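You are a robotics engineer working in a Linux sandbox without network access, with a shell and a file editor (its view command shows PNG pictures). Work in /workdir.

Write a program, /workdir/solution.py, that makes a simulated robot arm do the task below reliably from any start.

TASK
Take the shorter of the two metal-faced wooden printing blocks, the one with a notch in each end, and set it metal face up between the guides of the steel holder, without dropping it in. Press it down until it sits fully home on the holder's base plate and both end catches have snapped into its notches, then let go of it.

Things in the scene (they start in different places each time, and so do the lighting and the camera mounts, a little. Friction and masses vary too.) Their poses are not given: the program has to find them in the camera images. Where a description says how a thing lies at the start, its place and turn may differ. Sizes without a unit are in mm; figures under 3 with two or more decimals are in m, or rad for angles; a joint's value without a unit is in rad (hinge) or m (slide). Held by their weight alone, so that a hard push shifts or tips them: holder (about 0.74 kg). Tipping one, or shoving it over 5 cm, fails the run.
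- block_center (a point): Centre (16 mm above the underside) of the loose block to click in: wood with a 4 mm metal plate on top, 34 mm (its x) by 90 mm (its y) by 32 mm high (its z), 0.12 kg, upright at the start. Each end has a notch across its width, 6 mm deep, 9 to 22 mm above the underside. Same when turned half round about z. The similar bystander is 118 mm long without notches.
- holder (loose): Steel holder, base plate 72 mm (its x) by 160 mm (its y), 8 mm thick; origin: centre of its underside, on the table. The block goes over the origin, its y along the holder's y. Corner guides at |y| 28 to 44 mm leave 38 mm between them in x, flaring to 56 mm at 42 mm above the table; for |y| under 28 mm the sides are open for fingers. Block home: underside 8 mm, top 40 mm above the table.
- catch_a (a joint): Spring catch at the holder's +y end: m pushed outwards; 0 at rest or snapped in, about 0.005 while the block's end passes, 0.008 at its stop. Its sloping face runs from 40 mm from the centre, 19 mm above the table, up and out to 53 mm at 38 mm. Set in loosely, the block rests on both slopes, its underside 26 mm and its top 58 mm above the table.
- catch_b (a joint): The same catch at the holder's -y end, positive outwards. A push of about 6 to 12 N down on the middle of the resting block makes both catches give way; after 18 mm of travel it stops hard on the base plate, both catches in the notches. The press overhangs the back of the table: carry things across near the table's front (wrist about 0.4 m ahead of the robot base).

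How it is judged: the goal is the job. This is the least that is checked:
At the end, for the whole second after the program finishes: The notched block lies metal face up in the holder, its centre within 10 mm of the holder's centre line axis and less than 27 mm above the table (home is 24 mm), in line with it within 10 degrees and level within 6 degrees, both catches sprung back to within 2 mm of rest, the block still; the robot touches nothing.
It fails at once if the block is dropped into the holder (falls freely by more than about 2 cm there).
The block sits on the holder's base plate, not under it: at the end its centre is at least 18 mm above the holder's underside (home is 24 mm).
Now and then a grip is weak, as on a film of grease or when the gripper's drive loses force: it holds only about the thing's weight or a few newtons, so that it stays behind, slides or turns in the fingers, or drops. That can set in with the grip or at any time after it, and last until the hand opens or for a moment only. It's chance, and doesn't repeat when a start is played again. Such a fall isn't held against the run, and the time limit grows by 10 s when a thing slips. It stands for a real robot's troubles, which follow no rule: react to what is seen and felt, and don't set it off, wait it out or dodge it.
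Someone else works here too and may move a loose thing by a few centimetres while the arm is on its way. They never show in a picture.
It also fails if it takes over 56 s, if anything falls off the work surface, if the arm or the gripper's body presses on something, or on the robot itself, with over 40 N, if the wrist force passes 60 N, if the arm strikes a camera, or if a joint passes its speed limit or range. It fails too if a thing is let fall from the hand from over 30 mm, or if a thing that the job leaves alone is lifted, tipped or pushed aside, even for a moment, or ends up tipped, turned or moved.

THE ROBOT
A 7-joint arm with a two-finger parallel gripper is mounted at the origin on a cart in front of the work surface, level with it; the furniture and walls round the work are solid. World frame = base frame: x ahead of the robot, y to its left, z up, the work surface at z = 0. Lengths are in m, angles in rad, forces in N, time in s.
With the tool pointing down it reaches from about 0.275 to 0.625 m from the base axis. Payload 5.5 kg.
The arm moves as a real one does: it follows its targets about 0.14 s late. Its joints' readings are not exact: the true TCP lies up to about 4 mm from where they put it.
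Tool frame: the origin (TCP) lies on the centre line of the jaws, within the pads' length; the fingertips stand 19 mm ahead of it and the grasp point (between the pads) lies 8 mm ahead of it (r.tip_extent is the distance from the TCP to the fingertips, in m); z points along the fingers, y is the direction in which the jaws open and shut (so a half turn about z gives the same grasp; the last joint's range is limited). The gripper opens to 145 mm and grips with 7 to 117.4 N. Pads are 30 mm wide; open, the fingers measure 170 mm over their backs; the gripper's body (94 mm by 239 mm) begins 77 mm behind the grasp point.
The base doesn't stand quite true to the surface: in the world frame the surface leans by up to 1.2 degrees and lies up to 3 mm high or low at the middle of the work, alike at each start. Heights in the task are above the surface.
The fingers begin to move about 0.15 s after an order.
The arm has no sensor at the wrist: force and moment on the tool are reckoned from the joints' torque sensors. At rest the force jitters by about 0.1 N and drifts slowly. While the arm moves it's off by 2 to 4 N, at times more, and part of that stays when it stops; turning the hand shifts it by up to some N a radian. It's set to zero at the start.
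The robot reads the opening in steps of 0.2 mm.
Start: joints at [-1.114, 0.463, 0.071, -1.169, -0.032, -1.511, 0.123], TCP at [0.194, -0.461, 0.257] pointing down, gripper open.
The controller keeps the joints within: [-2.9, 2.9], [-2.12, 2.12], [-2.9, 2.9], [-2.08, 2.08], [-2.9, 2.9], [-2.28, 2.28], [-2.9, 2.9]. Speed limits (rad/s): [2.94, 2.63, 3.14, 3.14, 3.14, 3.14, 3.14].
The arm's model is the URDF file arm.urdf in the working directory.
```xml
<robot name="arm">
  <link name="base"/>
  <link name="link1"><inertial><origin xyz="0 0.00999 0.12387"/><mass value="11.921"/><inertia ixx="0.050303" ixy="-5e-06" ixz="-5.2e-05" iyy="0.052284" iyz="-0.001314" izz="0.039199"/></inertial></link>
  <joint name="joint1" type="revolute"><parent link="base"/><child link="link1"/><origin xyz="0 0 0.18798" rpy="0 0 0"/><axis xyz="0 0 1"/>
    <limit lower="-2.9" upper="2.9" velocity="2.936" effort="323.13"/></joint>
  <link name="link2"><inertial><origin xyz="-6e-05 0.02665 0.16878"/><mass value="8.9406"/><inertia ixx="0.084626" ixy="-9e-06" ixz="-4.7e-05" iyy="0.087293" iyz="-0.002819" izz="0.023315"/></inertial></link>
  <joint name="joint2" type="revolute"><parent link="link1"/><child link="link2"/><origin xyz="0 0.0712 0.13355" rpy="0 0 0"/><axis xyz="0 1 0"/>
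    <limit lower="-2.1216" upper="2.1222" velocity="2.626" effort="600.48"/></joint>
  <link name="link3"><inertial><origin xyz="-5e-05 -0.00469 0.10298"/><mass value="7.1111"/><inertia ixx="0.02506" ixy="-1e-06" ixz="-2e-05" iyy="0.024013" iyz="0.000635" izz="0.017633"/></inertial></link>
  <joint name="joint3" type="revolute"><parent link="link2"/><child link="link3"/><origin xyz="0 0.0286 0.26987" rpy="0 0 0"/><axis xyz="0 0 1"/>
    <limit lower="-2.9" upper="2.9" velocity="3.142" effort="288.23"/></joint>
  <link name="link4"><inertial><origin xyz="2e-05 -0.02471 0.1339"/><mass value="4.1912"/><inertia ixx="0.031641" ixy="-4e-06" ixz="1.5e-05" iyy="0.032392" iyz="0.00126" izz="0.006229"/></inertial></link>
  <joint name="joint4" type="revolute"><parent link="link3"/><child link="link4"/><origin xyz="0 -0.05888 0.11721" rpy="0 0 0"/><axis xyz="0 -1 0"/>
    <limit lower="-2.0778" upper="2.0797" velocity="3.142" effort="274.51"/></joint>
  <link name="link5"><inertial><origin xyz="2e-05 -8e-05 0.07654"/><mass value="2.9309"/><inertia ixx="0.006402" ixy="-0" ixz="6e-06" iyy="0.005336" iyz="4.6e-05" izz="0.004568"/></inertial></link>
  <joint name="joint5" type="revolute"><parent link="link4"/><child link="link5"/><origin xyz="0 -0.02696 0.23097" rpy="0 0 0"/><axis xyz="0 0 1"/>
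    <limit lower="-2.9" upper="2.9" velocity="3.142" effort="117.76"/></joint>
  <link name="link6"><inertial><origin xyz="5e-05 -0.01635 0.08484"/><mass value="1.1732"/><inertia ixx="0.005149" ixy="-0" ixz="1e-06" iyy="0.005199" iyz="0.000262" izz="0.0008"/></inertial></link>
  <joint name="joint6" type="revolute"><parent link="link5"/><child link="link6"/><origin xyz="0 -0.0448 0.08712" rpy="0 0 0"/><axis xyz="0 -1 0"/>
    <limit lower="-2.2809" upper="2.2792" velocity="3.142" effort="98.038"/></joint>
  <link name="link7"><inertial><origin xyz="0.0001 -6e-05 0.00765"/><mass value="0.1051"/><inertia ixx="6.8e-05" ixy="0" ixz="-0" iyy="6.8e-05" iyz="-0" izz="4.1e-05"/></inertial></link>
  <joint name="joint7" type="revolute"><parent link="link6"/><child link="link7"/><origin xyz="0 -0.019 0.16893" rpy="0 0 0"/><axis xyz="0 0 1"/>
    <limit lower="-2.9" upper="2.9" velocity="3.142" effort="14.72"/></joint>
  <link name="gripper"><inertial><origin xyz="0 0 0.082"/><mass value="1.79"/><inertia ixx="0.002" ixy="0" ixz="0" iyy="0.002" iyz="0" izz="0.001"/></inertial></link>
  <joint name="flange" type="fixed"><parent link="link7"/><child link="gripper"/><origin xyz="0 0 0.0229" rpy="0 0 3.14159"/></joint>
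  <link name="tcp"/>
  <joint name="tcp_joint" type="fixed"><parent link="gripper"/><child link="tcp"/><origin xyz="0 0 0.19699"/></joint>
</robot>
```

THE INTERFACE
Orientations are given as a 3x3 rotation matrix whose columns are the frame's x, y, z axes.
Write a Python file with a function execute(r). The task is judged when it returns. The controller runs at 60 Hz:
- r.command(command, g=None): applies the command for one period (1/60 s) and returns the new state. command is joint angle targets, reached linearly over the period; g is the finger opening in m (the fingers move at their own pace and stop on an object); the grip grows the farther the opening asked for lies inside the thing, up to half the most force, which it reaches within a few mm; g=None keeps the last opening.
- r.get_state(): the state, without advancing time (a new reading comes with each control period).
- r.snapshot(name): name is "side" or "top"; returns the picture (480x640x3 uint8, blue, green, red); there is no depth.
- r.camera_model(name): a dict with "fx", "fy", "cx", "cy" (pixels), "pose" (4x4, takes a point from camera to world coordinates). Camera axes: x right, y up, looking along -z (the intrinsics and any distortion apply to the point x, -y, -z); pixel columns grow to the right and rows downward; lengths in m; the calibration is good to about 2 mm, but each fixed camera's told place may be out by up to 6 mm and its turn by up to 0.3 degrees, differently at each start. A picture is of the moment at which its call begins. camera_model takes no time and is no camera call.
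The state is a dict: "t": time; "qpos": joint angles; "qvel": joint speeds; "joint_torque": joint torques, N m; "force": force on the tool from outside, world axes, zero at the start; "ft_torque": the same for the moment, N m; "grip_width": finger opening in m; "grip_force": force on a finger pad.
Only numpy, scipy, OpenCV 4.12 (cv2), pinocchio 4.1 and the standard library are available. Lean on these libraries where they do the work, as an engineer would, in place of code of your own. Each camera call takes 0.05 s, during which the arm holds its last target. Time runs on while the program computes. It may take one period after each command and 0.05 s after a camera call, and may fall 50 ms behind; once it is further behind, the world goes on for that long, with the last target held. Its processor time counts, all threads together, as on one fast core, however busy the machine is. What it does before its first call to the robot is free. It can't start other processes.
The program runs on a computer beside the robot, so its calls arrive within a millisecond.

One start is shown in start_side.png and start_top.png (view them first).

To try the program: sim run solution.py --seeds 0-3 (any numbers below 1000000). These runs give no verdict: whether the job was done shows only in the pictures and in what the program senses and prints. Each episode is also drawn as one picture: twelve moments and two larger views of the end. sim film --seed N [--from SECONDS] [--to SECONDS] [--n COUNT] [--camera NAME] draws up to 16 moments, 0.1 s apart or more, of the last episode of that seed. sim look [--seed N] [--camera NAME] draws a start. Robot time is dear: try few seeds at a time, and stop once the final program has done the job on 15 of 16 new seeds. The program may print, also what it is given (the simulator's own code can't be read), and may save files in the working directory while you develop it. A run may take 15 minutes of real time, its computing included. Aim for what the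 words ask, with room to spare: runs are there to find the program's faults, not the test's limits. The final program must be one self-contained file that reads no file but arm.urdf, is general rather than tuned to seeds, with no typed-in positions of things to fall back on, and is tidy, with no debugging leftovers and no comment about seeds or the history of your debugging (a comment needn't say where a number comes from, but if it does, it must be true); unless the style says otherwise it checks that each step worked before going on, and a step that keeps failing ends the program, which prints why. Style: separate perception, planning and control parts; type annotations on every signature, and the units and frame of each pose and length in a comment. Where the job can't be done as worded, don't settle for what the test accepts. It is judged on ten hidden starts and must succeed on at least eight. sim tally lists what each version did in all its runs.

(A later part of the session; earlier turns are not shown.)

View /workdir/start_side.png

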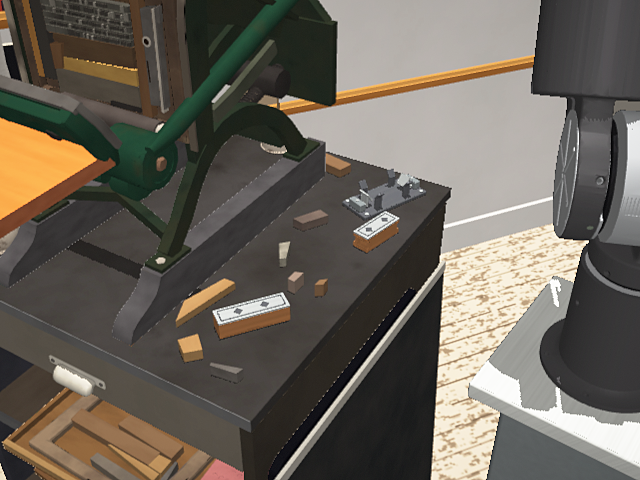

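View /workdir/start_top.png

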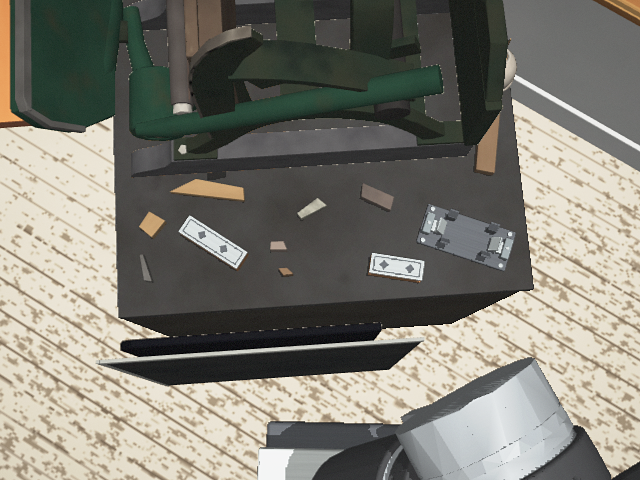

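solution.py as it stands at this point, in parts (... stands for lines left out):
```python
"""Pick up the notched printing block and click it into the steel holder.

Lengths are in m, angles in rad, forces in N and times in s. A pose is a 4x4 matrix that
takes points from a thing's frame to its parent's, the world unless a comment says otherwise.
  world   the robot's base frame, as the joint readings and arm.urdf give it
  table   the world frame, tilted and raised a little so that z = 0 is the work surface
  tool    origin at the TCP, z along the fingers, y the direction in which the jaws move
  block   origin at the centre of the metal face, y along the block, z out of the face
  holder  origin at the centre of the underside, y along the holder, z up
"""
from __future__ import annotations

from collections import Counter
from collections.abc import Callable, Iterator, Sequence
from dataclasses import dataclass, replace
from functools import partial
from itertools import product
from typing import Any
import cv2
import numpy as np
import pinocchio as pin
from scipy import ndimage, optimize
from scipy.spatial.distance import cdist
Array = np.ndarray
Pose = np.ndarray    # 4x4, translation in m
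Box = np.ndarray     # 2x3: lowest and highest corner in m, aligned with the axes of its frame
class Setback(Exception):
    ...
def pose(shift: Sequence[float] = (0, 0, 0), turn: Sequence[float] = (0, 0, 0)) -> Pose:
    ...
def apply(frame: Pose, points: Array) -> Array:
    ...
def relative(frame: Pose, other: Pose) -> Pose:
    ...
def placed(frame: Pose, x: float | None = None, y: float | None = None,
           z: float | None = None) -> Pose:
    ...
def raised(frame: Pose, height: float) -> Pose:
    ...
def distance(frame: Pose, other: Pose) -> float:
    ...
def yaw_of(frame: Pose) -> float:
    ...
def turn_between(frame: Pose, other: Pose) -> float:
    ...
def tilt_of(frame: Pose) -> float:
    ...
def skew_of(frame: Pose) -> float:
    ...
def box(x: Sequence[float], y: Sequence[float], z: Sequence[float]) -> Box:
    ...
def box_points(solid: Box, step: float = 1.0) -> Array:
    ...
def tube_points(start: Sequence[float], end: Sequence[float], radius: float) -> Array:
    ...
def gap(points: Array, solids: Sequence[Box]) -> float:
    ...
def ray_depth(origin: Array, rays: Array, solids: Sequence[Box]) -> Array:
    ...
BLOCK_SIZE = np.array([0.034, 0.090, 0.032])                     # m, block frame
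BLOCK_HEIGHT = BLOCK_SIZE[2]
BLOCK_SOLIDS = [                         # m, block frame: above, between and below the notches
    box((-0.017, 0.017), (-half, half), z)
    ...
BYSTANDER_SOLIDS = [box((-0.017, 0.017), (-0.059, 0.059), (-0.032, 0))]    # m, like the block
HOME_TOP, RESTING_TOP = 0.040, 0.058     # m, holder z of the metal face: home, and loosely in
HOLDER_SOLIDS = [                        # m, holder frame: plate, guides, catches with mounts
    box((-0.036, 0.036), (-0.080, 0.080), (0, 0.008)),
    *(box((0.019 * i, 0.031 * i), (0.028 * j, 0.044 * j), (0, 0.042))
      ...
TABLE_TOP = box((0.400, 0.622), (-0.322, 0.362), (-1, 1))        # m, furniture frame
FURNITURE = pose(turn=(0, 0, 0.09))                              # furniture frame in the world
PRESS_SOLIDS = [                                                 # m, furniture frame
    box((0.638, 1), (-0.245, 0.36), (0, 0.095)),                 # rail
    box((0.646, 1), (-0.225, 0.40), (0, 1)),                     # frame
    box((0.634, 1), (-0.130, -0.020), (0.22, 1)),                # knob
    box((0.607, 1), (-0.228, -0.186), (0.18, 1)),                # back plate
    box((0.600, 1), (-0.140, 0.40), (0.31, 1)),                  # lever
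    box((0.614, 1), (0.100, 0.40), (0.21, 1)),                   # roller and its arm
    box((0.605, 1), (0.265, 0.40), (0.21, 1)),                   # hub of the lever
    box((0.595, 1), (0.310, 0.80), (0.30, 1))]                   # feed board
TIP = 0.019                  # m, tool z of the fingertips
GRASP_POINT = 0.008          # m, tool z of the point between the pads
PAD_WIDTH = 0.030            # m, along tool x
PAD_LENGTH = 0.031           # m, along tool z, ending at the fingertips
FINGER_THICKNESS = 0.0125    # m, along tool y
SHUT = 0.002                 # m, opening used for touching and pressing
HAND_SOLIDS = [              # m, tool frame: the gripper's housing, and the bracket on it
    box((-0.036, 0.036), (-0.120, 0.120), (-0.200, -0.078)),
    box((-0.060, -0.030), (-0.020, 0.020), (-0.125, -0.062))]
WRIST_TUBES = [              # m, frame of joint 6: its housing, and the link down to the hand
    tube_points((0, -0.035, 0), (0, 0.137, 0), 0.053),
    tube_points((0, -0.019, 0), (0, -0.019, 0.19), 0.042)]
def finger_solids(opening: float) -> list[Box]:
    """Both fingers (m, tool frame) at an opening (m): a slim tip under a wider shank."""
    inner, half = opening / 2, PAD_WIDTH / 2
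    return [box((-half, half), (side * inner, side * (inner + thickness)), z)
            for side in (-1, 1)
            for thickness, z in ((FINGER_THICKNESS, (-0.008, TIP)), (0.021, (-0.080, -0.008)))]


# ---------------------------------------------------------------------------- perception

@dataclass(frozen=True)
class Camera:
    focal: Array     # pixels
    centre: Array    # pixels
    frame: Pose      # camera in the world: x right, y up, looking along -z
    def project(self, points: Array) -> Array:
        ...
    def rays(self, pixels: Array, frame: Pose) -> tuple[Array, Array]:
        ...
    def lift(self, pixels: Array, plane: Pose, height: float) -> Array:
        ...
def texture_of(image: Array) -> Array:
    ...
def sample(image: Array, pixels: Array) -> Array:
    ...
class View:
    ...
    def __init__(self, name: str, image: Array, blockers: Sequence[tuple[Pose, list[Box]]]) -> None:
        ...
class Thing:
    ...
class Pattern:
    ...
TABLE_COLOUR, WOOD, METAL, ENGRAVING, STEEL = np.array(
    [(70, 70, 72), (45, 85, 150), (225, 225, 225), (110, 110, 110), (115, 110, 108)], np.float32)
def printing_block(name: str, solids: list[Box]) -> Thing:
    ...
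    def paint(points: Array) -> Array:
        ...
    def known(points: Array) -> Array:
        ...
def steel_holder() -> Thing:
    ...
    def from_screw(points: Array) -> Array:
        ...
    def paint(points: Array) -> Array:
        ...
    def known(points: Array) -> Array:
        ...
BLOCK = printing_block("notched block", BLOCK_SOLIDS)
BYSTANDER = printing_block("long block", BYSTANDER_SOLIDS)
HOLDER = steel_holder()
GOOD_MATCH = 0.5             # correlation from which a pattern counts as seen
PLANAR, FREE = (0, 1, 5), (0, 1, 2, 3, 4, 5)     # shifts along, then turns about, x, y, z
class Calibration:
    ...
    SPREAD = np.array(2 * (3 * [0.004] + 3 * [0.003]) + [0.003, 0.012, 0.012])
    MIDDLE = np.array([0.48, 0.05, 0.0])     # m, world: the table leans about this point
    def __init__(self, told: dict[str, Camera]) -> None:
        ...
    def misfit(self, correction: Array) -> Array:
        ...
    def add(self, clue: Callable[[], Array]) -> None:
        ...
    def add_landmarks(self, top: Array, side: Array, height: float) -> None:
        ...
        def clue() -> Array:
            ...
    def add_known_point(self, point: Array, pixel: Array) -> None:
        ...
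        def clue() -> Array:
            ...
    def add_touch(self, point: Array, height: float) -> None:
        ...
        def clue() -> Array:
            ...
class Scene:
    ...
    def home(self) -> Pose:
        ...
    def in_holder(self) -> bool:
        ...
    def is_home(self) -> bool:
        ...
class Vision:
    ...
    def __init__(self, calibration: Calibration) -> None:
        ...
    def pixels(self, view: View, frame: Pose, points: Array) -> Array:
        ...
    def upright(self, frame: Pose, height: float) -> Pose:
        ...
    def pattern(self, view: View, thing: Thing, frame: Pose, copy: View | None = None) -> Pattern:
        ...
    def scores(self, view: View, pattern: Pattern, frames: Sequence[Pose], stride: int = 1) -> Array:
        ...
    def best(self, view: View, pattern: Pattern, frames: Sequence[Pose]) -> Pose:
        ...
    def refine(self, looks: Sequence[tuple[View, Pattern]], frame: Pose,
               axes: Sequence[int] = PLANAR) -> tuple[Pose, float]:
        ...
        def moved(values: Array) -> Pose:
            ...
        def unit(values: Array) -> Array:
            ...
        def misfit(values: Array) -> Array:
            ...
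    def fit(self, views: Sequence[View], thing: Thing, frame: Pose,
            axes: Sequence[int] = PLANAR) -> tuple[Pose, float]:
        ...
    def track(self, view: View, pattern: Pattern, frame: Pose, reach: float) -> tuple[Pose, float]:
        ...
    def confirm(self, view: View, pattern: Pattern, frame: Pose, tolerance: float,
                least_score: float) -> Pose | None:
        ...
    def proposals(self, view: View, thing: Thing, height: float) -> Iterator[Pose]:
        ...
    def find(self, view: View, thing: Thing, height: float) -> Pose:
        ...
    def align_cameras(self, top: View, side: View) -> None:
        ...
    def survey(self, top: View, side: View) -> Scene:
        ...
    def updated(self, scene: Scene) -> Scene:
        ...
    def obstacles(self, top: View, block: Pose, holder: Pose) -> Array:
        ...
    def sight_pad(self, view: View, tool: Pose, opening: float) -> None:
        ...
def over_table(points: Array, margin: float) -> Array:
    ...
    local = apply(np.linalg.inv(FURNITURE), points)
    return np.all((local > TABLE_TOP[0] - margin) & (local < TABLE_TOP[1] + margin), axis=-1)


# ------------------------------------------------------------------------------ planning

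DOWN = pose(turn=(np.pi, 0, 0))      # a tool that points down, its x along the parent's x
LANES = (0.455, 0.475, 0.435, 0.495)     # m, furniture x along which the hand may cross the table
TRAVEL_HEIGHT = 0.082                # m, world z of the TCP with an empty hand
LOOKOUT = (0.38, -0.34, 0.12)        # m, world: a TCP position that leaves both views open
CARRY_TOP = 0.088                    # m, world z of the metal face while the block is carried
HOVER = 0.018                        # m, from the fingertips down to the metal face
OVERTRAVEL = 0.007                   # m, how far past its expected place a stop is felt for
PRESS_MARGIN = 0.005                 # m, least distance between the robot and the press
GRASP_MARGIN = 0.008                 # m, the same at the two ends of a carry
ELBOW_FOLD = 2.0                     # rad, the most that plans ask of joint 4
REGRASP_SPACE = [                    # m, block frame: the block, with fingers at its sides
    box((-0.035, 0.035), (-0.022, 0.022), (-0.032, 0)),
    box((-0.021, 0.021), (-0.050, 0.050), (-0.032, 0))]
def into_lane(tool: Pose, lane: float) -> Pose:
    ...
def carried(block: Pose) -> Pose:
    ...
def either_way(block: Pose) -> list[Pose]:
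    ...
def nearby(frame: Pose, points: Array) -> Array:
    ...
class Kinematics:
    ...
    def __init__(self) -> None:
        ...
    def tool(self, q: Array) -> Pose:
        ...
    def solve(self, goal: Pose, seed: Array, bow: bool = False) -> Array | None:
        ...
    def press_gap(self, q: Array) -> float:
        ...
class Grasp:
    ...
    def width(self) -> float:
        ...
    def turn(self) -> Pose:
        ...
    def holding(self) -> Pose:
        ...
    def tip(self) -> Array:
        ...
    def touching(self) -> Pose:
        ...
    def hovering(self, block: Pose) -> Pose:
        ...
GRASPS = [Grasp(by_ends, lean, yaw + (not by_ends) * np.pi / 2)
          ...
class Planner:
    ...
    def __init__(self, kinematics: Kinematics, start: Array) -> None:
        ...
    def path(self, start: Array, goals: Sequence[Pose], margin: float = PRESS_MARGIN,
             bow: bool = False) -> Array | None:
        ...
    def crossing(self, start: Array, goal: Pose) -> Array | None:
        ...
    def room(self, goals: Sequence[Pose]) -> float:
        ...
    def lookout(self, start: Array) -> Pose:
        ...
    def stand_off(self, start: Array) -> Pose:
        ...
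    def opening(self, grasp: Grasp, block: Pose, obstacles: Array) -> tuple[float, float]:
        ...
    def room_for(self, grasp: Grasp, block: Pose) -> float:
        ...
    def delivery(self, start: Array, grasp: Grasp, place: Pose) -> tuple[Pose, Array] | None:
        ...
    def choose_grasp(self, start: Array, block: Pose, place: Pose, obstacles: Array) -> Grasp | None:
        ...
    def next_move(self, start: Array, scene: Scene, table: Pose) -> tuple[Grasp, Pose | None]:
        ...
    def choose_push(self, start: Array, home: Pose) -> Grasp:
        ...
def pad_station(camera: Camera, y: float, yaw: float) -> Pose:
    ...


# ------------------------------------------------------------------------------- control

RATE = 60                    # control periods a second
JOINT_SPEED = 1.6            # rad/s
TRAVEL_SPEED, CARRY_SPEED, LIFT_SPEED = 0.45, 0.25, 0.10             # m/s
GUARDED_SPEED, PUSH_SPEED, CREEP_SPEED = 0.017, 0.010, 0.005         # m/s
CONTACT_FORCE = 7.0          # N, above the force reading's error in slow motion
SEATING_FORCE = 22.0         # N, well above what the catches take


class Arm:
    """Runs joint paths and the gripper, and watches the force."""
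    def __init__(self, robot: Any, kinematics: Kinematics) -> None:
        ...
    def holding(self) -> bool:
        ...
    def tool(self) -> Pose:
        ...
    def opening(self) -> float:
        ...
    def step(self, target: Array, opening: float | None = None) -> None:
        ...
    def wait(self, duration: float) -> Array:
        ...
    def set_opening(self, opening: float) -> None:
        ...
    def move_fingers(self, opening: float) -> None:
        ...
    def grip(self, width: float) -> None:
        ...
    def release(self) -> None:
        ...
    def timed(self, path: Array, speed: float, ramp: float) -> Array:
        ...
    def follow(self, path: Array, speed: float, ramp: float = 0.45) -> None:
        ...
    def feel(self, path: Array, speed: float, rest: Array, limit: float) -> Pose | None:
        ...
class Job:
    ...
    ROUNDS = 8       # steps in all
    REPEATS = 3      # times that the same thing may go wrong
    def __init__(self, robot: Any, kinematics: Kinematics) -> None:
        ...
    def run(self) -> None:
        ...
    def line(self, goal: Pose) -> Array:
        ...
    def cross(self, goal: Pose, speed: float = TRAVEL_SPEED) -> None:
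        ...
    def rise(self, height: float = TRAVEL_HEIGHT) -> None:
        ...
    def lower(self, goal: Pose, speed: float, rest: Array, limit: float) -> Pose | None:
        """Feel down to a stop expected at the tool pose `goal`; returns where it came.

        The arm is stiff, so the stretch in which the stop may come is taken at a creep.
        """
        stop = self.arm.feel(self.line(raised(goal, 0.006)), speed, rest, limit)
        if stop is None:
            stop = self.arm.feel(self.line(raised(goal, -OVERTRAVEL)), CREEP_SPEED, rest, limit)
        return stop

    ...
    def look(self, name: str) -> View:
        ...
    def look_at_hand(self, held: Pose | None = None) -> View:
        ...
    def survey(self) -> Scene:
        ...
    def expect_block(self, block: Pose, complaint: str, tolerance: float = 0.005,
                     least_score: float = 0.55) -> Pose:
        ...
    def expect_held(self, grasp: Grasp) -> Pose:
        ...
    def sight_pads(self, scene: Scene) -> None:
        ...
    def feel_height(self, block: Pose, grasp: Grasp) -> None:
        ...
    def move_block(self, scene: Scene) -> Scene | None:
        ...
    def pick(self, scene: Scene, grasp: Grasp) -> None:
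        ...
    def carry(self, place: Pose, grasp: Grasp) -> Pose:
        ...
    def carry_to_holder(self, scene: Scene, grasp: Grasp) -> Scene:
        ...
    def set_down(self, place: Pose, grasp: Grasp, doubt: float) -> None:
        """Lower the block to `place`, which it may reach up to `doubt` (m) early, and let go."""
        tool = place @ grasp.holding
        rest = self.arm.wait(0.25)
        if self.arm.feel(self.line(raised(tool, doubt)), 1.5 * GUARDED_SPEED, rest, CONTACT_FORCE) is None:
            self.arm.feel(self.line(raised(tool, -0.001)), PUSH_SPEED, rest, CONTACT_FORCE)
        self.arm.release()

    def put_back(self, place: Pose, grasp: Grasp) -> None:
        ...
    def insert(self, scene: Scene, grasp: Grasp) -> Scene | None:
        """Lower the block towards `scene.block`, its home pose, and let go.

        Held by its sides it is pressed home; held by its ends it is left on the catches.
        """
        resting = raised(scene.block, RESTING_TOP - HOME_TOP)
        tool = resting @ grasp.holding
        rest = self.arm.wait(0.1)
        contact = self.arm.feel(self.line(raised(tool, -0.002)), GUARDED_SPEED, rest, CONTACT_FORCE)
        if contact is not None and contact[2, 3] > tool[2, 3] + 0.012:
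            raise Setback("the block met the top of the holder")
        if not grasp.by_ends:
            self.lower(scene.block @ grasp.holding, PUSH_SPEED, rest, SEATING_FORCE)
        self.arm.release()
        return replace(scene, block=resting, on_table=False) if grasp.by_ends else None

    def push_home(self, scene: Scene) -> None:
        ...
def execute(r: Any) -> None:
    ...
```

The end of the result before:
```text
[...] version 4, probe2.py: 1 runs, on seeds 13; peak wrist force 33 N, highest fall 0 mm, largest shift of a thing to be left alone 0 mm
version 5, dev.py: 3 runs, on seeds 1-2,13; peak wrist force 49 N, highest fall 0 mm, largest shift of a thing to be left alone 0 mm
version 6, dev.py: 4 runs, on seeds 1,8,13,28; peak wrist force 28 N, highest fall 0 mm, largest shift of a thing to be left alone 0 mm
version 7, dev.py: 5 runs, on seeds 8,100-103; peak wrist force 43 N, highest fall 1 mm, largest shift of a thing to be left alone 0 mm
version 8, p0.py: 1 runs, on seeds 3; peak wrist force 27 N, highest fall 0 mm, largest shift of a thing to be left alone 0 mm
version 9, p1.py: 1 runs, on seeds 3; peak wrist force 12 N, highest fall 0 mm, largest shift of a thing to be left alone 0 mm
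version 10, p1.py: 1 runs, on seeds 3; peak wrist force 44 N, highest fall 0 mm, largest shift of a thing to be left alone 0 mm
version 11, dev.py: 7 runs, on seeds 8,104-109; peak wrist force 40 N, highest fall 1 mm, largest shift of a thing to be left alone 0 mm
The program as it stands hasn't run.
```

```bash
cd /workdir && sed -n 326,392p solution.py; echo ......; sed -n 944,1016p solution.py; awk 'length>100{c++}END{print c}' solution.py; awk 'length>110{print FILENAME": "FNR}' solution.py
```

```text
        def clue() -> Array:
            apart = (self.cameras["top"].lift(top, self.table, height)
                     - self.cameras["side"].lift(side, self.table, height))
            return apart[:, :2].ravel() / 0.001
        self.add(clue)

    def add_known_point(self, point: Array, pixel: Array) -> None:
        """The side camera sees `point` (m, world) at `pixel`."""
        def clue() -> Array:
            return (self.cameras["side"].project(point) - pixel) / 0.3
        self.add(clue)

    def add_touch(self, point: Array, height: float) -> None:
        """`point` (m, world) is at `height` (m, table z)."""
        def clue() -> Array:
            return (apply(np.linalg.inv(self.table), point)[2:] - height) / 0.0003
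        self.add(clue)


@dataclass(frozen=True)
class Scene:
    views: tuple[View, View]     # top, side
    block: Pose
    holder: Pose
    on_table: bool               # the block stands upright on the work surface
    obstacles: Array             # m, world: points that fill all the other things on the table

    @property
    def home(self) -> Pose:
        """The block's pose when it is home."""
        return self.holder @ pose((0, 0, HOME_TOP))

    def in_holder(self) -> bool:
        """The block lies between the guides, on or between the catches."""
        block = relative(self.holder, self.block)
        return bool(abs(block[0, 3]) < 0.008 and abs(block[1, 3]) < 0.012 and skew_of(block) < 0.17
                    and block[2, 3] < RESTING_TOP + 0.005 and tilt_of(block) < 0.35)

    def is_home(self) -> bool:
        """The block lies flat on the base plate, midway between the catches."""
        block = relative(self.holder, self.block)
        end_height = block[2, 3] + abs(block[2, 1]) * BLOCK_SIZE[1] / 2
        return bool(self.in_holder() and end_height < HOME_TOP + 0.003 and abs(block[1, 3]) < 0.003)


class Vision:
    """Finds the things by correlating their patterns with the pictures."""

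    def __init__(self, calibration: Calibration) -> None:
        self.calibration = calibration

    def pixels(self, view: View, frame: Pose, points: Array) -> Array:
        """Pixels of points (m) given in `frame`."""
        return self.calibration.cameras[view.name].project(apply(frame, points))

    def upright(self, frame: Pose, height: float) -> Pose:
        """`frame` made level with the table, its origin at `height` (m, table z)."""
        local = relative(self.calibration.table, frame)
        return self.calibration.table @ pose((*local[:2, 3], height), (0, 0, yaw_of(local)))

    def pattern(self, view: View, thing: Thing, frame: Pose, copy: View | None = None) -> Pattern:
        """The thing at `frame` as `view` should show it: drawn, or copied from an earlier view."""
        camera, fine = self.calibration.cameras[view.name], 3
        corners = self.pixels(view, frame, np.concatenate([box_points(s) for s in thing.solids]))
        first, last = np.floor(corners.min(axis=0)) - 7, np.ceil(corners.max(axis=0)) + 8
        pixels = np.dstack(np.meshgrid(*(np.arange(a * fine - 1, b * fine - 1) / fine
                                         for a, b in zip(first, last))))
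......
        # The ramps round off corners, the more the faster; so go slowly near the press.
        gaps = ndimage.minimum_filter1d([self.kinematics.press_gap(q) for q in path], 3)[1:]
        pace = np.clip(gaps / 0.04, 0.25, 1.0)
        durations = np.maximum(
            np.linalg.norm(np.diff(points, axis=0), axis=1) / np.minimum(speed, pace * TRAVEL_SPEED),
            abs(np.diff(path, axis=0)).max(axis=1) / (pace * JOINT_SPEED))
        times = np.r_[0, np.cumsum(durations + 1e-6)]
        ticks = np.arange(-ramp / 2, times[-1] + ramp / 2 + 1 / RATE, 1 / RATE)
        targets = np.array([np.interp(ticks, times, joint) for joint in path.T]).T
        window = np.hanning(2 * int(ramp * RATE / 2) + 1)
        return ndimage.convolve1d(targets, window / window.sum(), axis=0, mode="nearest")

    def follow(self, path: Array, speed: float, ramp: float = 0.45) -> None:
        """Run a path at `speed` (m/s) with ramps of `ramp` (s); brake if a held block is lost."""
        targets = self.timed(path, speed, ramp)
        for index, target in enumerate(targets):
            self.step(target)
            if self.holding and self.opening < self.held_width - 0.005:
                self.held_width = 0.0
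                ahead = index + np.cumsum(np.linspace(1, 0, 20))
                for row in np.array([np.interp(ahead, range(len(targets)), j) for j in targets.T]).T:
                    self.step(row)
                raise Setback("the block slipped out of the fingers")

    def feel(self, path: Array, speed: float, rest: Array, limit: float) -> Pose | None:
        """Run a path at `speed` (m/s) until the force differs from `rest` by `limit` (N).

        Returns the tool's pose at that moment, or None if the path ended without it.
        """
        targets = self.timed(path, speed, 0.1)
        for target in [*targets, *[targets[-1]] * 6]:
            self.step(target)
            if np.linalg.norm(self.state["force"] - rest) > limit:
                contact = self.tool
                self.step(np.array(self.state["qpos"]))      # give up the lead of the target
                return contact
        return None


# ------------------------------------------------------------------------------- the job

class Job:
    """Looks at the scene, does the step that it calls for, and looks again."""

    ROUNDS = 8       # steps in all
    REPEATS = 3      # times that the same thing may go wrong

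    def __init__(self, robot: Any, kinematics: Kinematics) -> None:
        self.robot = robot
        self.kinematics = kinematics
        self.arm = Arm(robot, kinematics)
        self.planner = Planner(kinematics, self.arm.target)
        models = {name: robot.camera_model(name) for name in ("top", "side")}
        self.calibration = Calibration({
            name: Camera(np.array([m["fx"], m["fy"]]), np.array([m["cx"], m["cy"]]),
                         np.array(m["pose"])) for name, m in models.items()})
        self.vision = Vision(self.calibration)
        self.pads_sighted = False
        self.height_felt = False

    def run(self) -> None:
        scene, setbacks = None, Counter()
        for _ in range(self.ROUNDS):
            try:
                if scene is None:
                    scene = self.survey()
                    if scene.is_home():
                        print("The block is home in the holder.")
                        return
                scene = self.push_home(scene) if scene.in_holder() else self.move_block(scene)
            except Setback as setback:
                scene = None
                print(f"Setback at {self.arm.state['t']:.1f} s: {setback}.")
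14
```

```bash
cd /workdir && python3 - <<'E'
s=open('solution.py').read()
def rep(a,b):
    global s
    assert s.count(a)==1,a
    s=s.replace(a,b)
rep('''  world   the robot's base frame, as the joint readings and arm.urdf give it
  table   the world frame, tilted and raised a little so that z = 0 is the work surface
  tool    origin at the TCP, z along the fingers, y the direction in which the jaws move
  block   origin at the centre of the metal face, y along the block, z out of the face
  holder  origin at the centre of the underside, y along the holder, z up
''','''  world      the robot's base frame, as the joint readings and arm.urdf give it
  table      the world frame, tilted and raised a little so that z = 0 is the work surface
  furniture  the world frame, turned about z so that y runs along the table's edge
  tool       origin at the TCP, z along the fingers, y the direction in which the jaws move
  block      origin at the centre of the metal face, y along the block, z out of the face
  holder     origin at the centre of the underside, y along the holder, z up
''')
rep('''    block: Pose
    holder: Pose
    on_table''','''    block: Pose                  # m, world
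    holder: Pose                 # m, world
    on_table''')
rep('''    frame: Pose      # camera in the world: x''','''    frame: Pose      # m, camera in the world: x''')
rep('''LANES = (0.455, 0.475, 0.435, 0.495)     # m, furniture x along which the hand may cross the table''','''LANES = (0.455, 0.475, 0.435, 0.495)  # m, furniture x along which the hand may cross the table''')
open('solution.py','w').write(s)
E
awk 'length>100{print FNR": "$0}' solution.py; grep -n -A7 '^DOWN' solution.py
```

```text
220:     return np.stack([ndimage.map_coordinates(channel, [pixels[..., 1], pixels[..., 0]], float, order=1)
263:         return np.select([depth[..., None] > limit for limit in (0.004, 0.0001)] + [engraved[..., None]],
412:     def scores(self, view: View, pattern: Pattern, frames: Sequence[Pose], stride: int = 1) -> Array:
446:         return self.refine([(view, self.pattern(view, thing, frame)) for view in views], frame, axes)
503:             from_side, score = self.track(side, self.pattern(side, thing, from_top), from_top, reach)
515:         guesses = [placed(flat, *apply(table, camera.lift(pixel, table, z))) @ pose(turn=(pitch, 0, 0))
534:         return replace(scene, block=block, holder=holder, obstacles=self.obstacles(top, block, holder))
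709:           for by_ends, leans in ((False, (0, 0.14, 0.28, 0.38, 0.48, 0.56)), (True, (0, 0.12, 0.24)))
811:     def choose_grasp(self, start: Array, block: Pose, place: Pose, obstacles: Array) -> Grasp | None:
949:             np.linalg.norm(np.diff(points, axis=0), axis=1) / np.minimum(speed, pace * TRAVEL_SPEED),
965:                 for row in np.array([np.interp(ahead, range(len(targets)), j) for j in targets.T]).T:
1138:             scene = replace(scene, block=self.expect_block(scene.block, "the block has been moved", 0.008))
1166:         if self.arm.feel(self.line(tool), GUARDED_SPEED, self.arm.wait(0.1), CONTACT_FORCE) is not None:
1201:         if self.arm.feel(self.line(raised(tool, doubt)), 1.5 * GUARDED_SPEED, rest, CONTACT_FORCE) is None:
590:DOWN = pose(turn=(np.pi, 0, 0))      # a tool that points down, its x along the parent's x
591-LANES = (0.455, 0.475, 0.435, 0.495)  # m, furniture x along which the hand may cross the table
592-TRAVEL_HEIGHT = 0.082                # m, world z of the TCP with an empty hand
593-LOOKOUT = (0.38, -0.34, 0.12)        # m, world: a TCP position that leaves both views open
594-CARRY_TOP = 0.088                    # m, world z of the metal face while the block is carried
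595-HOVER = 0.018                        # m, from the fingertips down to the metal face
596-OVERTRAVEL = 0.007                   # m, how far past its expected place a stop is felt for
597-PRESS_MARGIN = 0.005                 # m, least distance between the robot and the press
```

```bash
cd /workdir && python3 - <<'E'
s=open('solution.py').read()
def rep(a,b):
    global s
    assert s.count(a)==1,a
    s=s.replace(a,b)
rep('''    return np.stack([ndimage.map_coordinates(channel, [pixels[..., 1], pixels[..., 0]], float, order=1)
''','''    places = [pixels[..., 1], pixels[..., 0]]
    return np.stack([ndimage.map_coordinates(channel, places, float, order=1)
''')
rep('''        return np.select([depth[..., None] > limit for limit in (0.004, 0.0001)] + [engraved[..., None]],
                         [WOOD, 0.7 * METAL, ENGRAVING], METAL)''','''        return np.select([depth[..., None] > 0.004, depth[..., None] > 0.0001, engraved[..., None]],
                         [WOOD, 0.7 * METAL, ENGRAVING], METAL)''')
rep('''pattern: Pattern, frames: Sequence[Pose], stride: int = 1) -> Array:''','''pattern: Pattern, frames: Sequence[Pose],
               stride: int = 1) -> Array:''')
rep('''        return self.refine([(view, self.pattern(view, thing, frame)) for view in views], frame, axes)''','''        looks = [(view, self.pattern(view, thing, frame)) for view in views]
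        return self.refine(looks, frame, axes)''')
rep('''            from_side, score = self.track(side, self.pattern(side, thing, from_top), from_top, reach)''','''            pattern = self.pattern(side, thing, from_top)
            from_side, score = self.track(side, pattern, from_top, reach)''')
rep('''        guesses = [placed(flat, *apply(table, camera.lift(pixel, table, z))) @ pose(turn=(pitch, 0, 0))
                   for z in np.arange(0.028, 0.082, 0.002) for pitch in np.arange(-5, 6) * 0.08]
''','''        places = [apply(table, camera.lift(pixel, table, z))
                  for z in np.arange(0.028, 0.082, 0.002)]
        guesses = [placed(flat, *place) @ pose(turn=(pitch, 0, 0))
                   for place in places for pitch in np.arange(-5, 6) * 0.08]
''')
rep('''        return replace(scene, block=block, holder=holder, obstacles=self.obstacles(top, block, holder))''','''        obstacles = self.obstacles(top, block, holder)
        return replace(scene, block=block, holder=holder, obstacles=obstacles)''')
rep('''(False, (0, 0.14, 0.28, 0.38, 0.48, 0.56)), (True''','''(False, (0, 0.14, 0.28, 0.38, 0.48, 0.56)),
                                 (True''')
rep('''block: Pose, place: Pose, obstacles: Array) -> Grasp | None:''','''block: Pose, place: Pose,
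                     obstacles: Array) -> Grasp | None:''')
rep('''        durations = np.maximum(
            np.linalg.norm(np.diff(points, axis=0), axis=1) / np.minimum(speed, pace * TRAVEL_SPEED),
            abs(np.diff(path, axis=0)).max(axis=1) / (pace * JOINT_SPEED))
''','''        lengths = np.linalg.norm(np.diff(points, axis=0), axis=1)
        durations = np.maximum(lengths / np.minimum(speed, pace * TRAVEL_SPEED),
                               abs(np.diff(path, axis=0)).max(axis=1) / (pace * JOINT_SPEED))
''')
rep('''                for row in np.array([np.interp(ahead, range(len(targets)), j) for j in targets.T]).T:
''','''                braking = [np.interp(ahead, range(len(targets)), joint) for joint in targets.T]
                for row in np.transpose(braking):
''')
rep('''            scene = replace(scene, block=self.expect_block(scene.block, "the block has been moved", 0.008))''','''            block = self.expect_block(scene.block, "the block has been moved", 0.008)
            scene = replace(scene, block=block)''')
rep('''        if self.arm.feel(self.line(tool), GUARDED_SPEED, self.arm.wait(0.1), CONTACT_FORCE) is not None:''','''        rest = self.arm.wait(0.1)
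        if self.arm.feel(self.line(tool), GUARDED_SPEED, rest, CONTACT_FORCE) is not None:''')
rep('''        if self.arm.feel(self.line(raised(tool, doubt)), 1.5 * GUARDED_SPEED, rest, CONTACT_FORCE) is None:''','''        approach = self.line(raised(tool, doubt))
        if self.arm.feel(approach, 1.5 * GUARDED_SPEED, rest, CONTACT_FORCE) is None:''')
rep('''LANES = (0.455, 0.475, 0.435, 0.495)  # m,''','''LANES = (0.455, 0.475, 0.435, 0.495) # m,''') if False else None
rep('''LANES = (0.455, 0.475, 0.435, 0.495)  # m, furniture x along which the hand may cross the table
TRAVEL''','''LANES = (0.455, 0.475, 0.435, 0.495)     # m, furniture x along which the hand may cross the table

TRAVEL''')
open('solution.py','w').write(s)
E
awk 'length>100{print FNR": "$0}' solution.py; python3 -m pyflakes solution.py 2>&1 | head
cat > inj.py <<'E'

_N={'held':0,'hold':0}
_eh=Job.expect_held
def _eh2(s,g):
    _N['held']+=1
    x=_eh(s,g)
    if _N['held']==2: raise Setback("FAKE shifted")
    return x
_cf=Vision.confirm
def _cf2(s,v,p,f,t,least_score):
    if p.points[:,2].mean()>0:
        _N['hold']+=1
        if _N['hold']==1:
            print('FAKE holder miss');return None
    return _cf(s,v,p,f,t,least_score)
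E
(cat solution.py dbg.py inj.py; echo 'Job.expect_held=_eh2') > devA.py; (cat solution.py dbg.py inj.py; echo 'Vision.confirm=_cf2') > devB.py
sim run devA.py --seeds 110; sim run devB.py --seeds 111
```

```text
seed 110: ran (43.51 s, 1.18 s of it while the program computed)
  peaks (forces smoothed over 0.04 s; joint_speed as a share of its limit): {'wrist_N': 48.56, 'joint_speed': 0.51}
  printed:
    0.0 survey B [436.1 123.8  33.5 -21.3   0.4] H [ 492.  -192.9    3.6    0.1    0.4] rel [-55.4 316.6  32.  -21.4   0. ] True
    3.9 Grasp(by_ends=False, lean=-0.48, yaw=4.71238898038469)  [440.8 126.8  33.3 -21.3   0.4] [0.054 0.01 ]
    5.3  see B vis 0.94 sc 0.87 [ 0.3  0.1 -0.1] w 2.0 f 0
    7.7 feel 0.005 short 7.3 [-0.5 -1.9 11. ]
    8.2  see B vis 0.91 sc 0.87 [ 0.2  0.1 -0.1] w 2.0 f 0
    9.3  see B vis 0.79 sc 0.89 [-0.2 -0.2  0.1] w 54.0 f 0
    13.6  see B vis 0.51 sc 0.84 [-2.3 -0.1  0.3] w 33.7 f 59
    15.8  see B vis 0.60 sc 0.74 [-0.1 -1.7  0.4] w 33.7 f 59
    21.9 feel 0.01 short 0.8 [-5.9 -7.6 33.5]
    Setback at 22.4 s: FAKE shifted.
    24.8 survey B [438.7 128.   33.7 159.6   0.4] H [ 496.7 -189.6    3.5    0.1    0.4] rel [-57.3 317.5  32.  159.5   0. ] True
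    24.8 Grasp(by_ends=False, lean=-0.48, yaw=1.5707963267948966)  [438.7 128.   33.7 159.6   0.4] [0.054 0.01 ]
    27.8  see B vis 0.80 sc 0.89 [-0.3 -0.1 -0.3] w 54.0 f 0
    32.1  see B vis 0.51 sc 0.84 [2.3 0.6 0.5] w 33.7 f 59
    34.3  see B vis 0.60 sc 0.74 [0.2 2.  0.3] w 33.7 f 59
    34.3  see H vis 0.78 sc 0.93 [-0.2  0.  -0.1] w 33.7 f 59
    39.6 feel 0.005 short 5.1 [-3.8  0.3 22.5]
    41.8 survey B [ 497.1 -189.5   40.8 -178.4    2.9] H [ 496.2 -188.     3.5    0.5    0.4] rel [   0.8   -1.7   37.4 -178.9    3.2] False
    The block is home in the holder.
    table [ 0.0021 -0.006   0.0019] misfit 1.4 [ 0.3  0.2 -0.4 -0.2  0. ]
    id 254563
seed 110 drawn, picture: /workdir/pics/film_27_110.png
1 run
seed 111: ran (31.65 s, 1.03 s of it while the program computed)
  peaks (forces smoothed over 0.04 s; joint_speed as a share of its limit): {'wrist_N': 26.85, 'joint_speed': 0.51}
  printed:
    0.0 survey B [532.9  95.8  32.1  25.    0.4] H [ 486.  -138.     1.1    6.9    0.4] rel [ 74.6 226.3  32.   18.1   0. ] True
    3.9 Grasp(by_ends=True, lean=0.24, yaw=0.0)  [533.4  98.3  31.4  25.    0.4] [0.11 0.01]
    6.6  see B vis 0.83 sc 0.90 [0.2 0.3 0.1] w 2.0 f 0
    8.5 feel 0.005 short 9.3 [-4.3 -0.4 10.1]
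    9.0  see B vis 0.79 sc 0.89 [-3.1  0.6 -0. ] w 2.0 f 0
    10.2  see B vis 0.53 sc 0.89 [0.1 0.2 0.4] w 110.0 f 0
    14.0  see B vis 0.20 sc 0.84 [-0.2  0.6  0.6] w 89.7 f 59
    16.1  see B vis 0.42 sc 0.87 [-0.2  1.  -0. ] w 89.7 f 59
    FAKE holder miss
    23.4  see B vis 0.94 sc 0.79 [-0.4  0.4  0.6] w 2.0 f 0
    28.4 feel 0.005 short 6.7 [-4.9  1.4 23.3]
    30.0 survey B [ 482.9 -134.5   43.7    7.2    0.9] H [ 484.9 -135.5    2.9 -173.     0.3] rel [   2.1   -1.1   40.8 -179.8    1.2] False
    The block is home in the holder.
    table [ 0.0022 -0.004   0.0044] misfit 1.1 [ 0.5 -0.7 -0.6  0.8  0.1]
    id 284063
seed 111 drawn, picture: /workdir/pics/film_28_111.png
1 run
```

```bash
cd /workdir && python3 - <<'E'
s=open('solution.py').read()
a="self.arm.feel(self.line(raised(tool, -0.001)), PUSH_SPEED, rest, CONTACT_FORCE)"
assert s.count(a)==1
s=s.replace(a,a.replace('PUSH_SPEED','CREEP_SPEED'))
open('solution.py','w').write(s)
E
python3 fin.py 254563 284063; cat fin.py
```

View /workdir/z.png

View /workdir/pics/film_28_111.png

```text
# first and last top picture of the holder, rectified into its frame
from off import *
import sys
rows=[]
for f in sys.argv[1:]:
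    cm,shots,log,corr=pickle.load(open(f'data/r_{f}.pkl','rb'));j=Job(R(cm,(0,shots[0][1])),Kinematics());j.calibration.misfit(corr);V=j.vision
    tops=[View('top',s[2],[]) for s in shots if s[0]=='top'];o=[]
    for v in(tops[0],tops[-1]):
        H=V.find(v,HOLDER,0)
        if H[1,1]<0:H=either_way(H)[1]
        y,x=np.meshgrid(np.arange(.085,-.085,-.0004),np.arange(.04,-.04,-.0004))
        o.append(sample(v.image,V.pixels(v,H,np.dstack([x,y,0*x+.039]))))
    rows.append(np.vstack(o))
while len(rows)%4: rows.append(rows[0]*0)
cv2.imwrite('z.png',np.vstack([np.hstack(rows[i:i+4]) for i in range(0,len(rows),4)]).astype('u1'))
```

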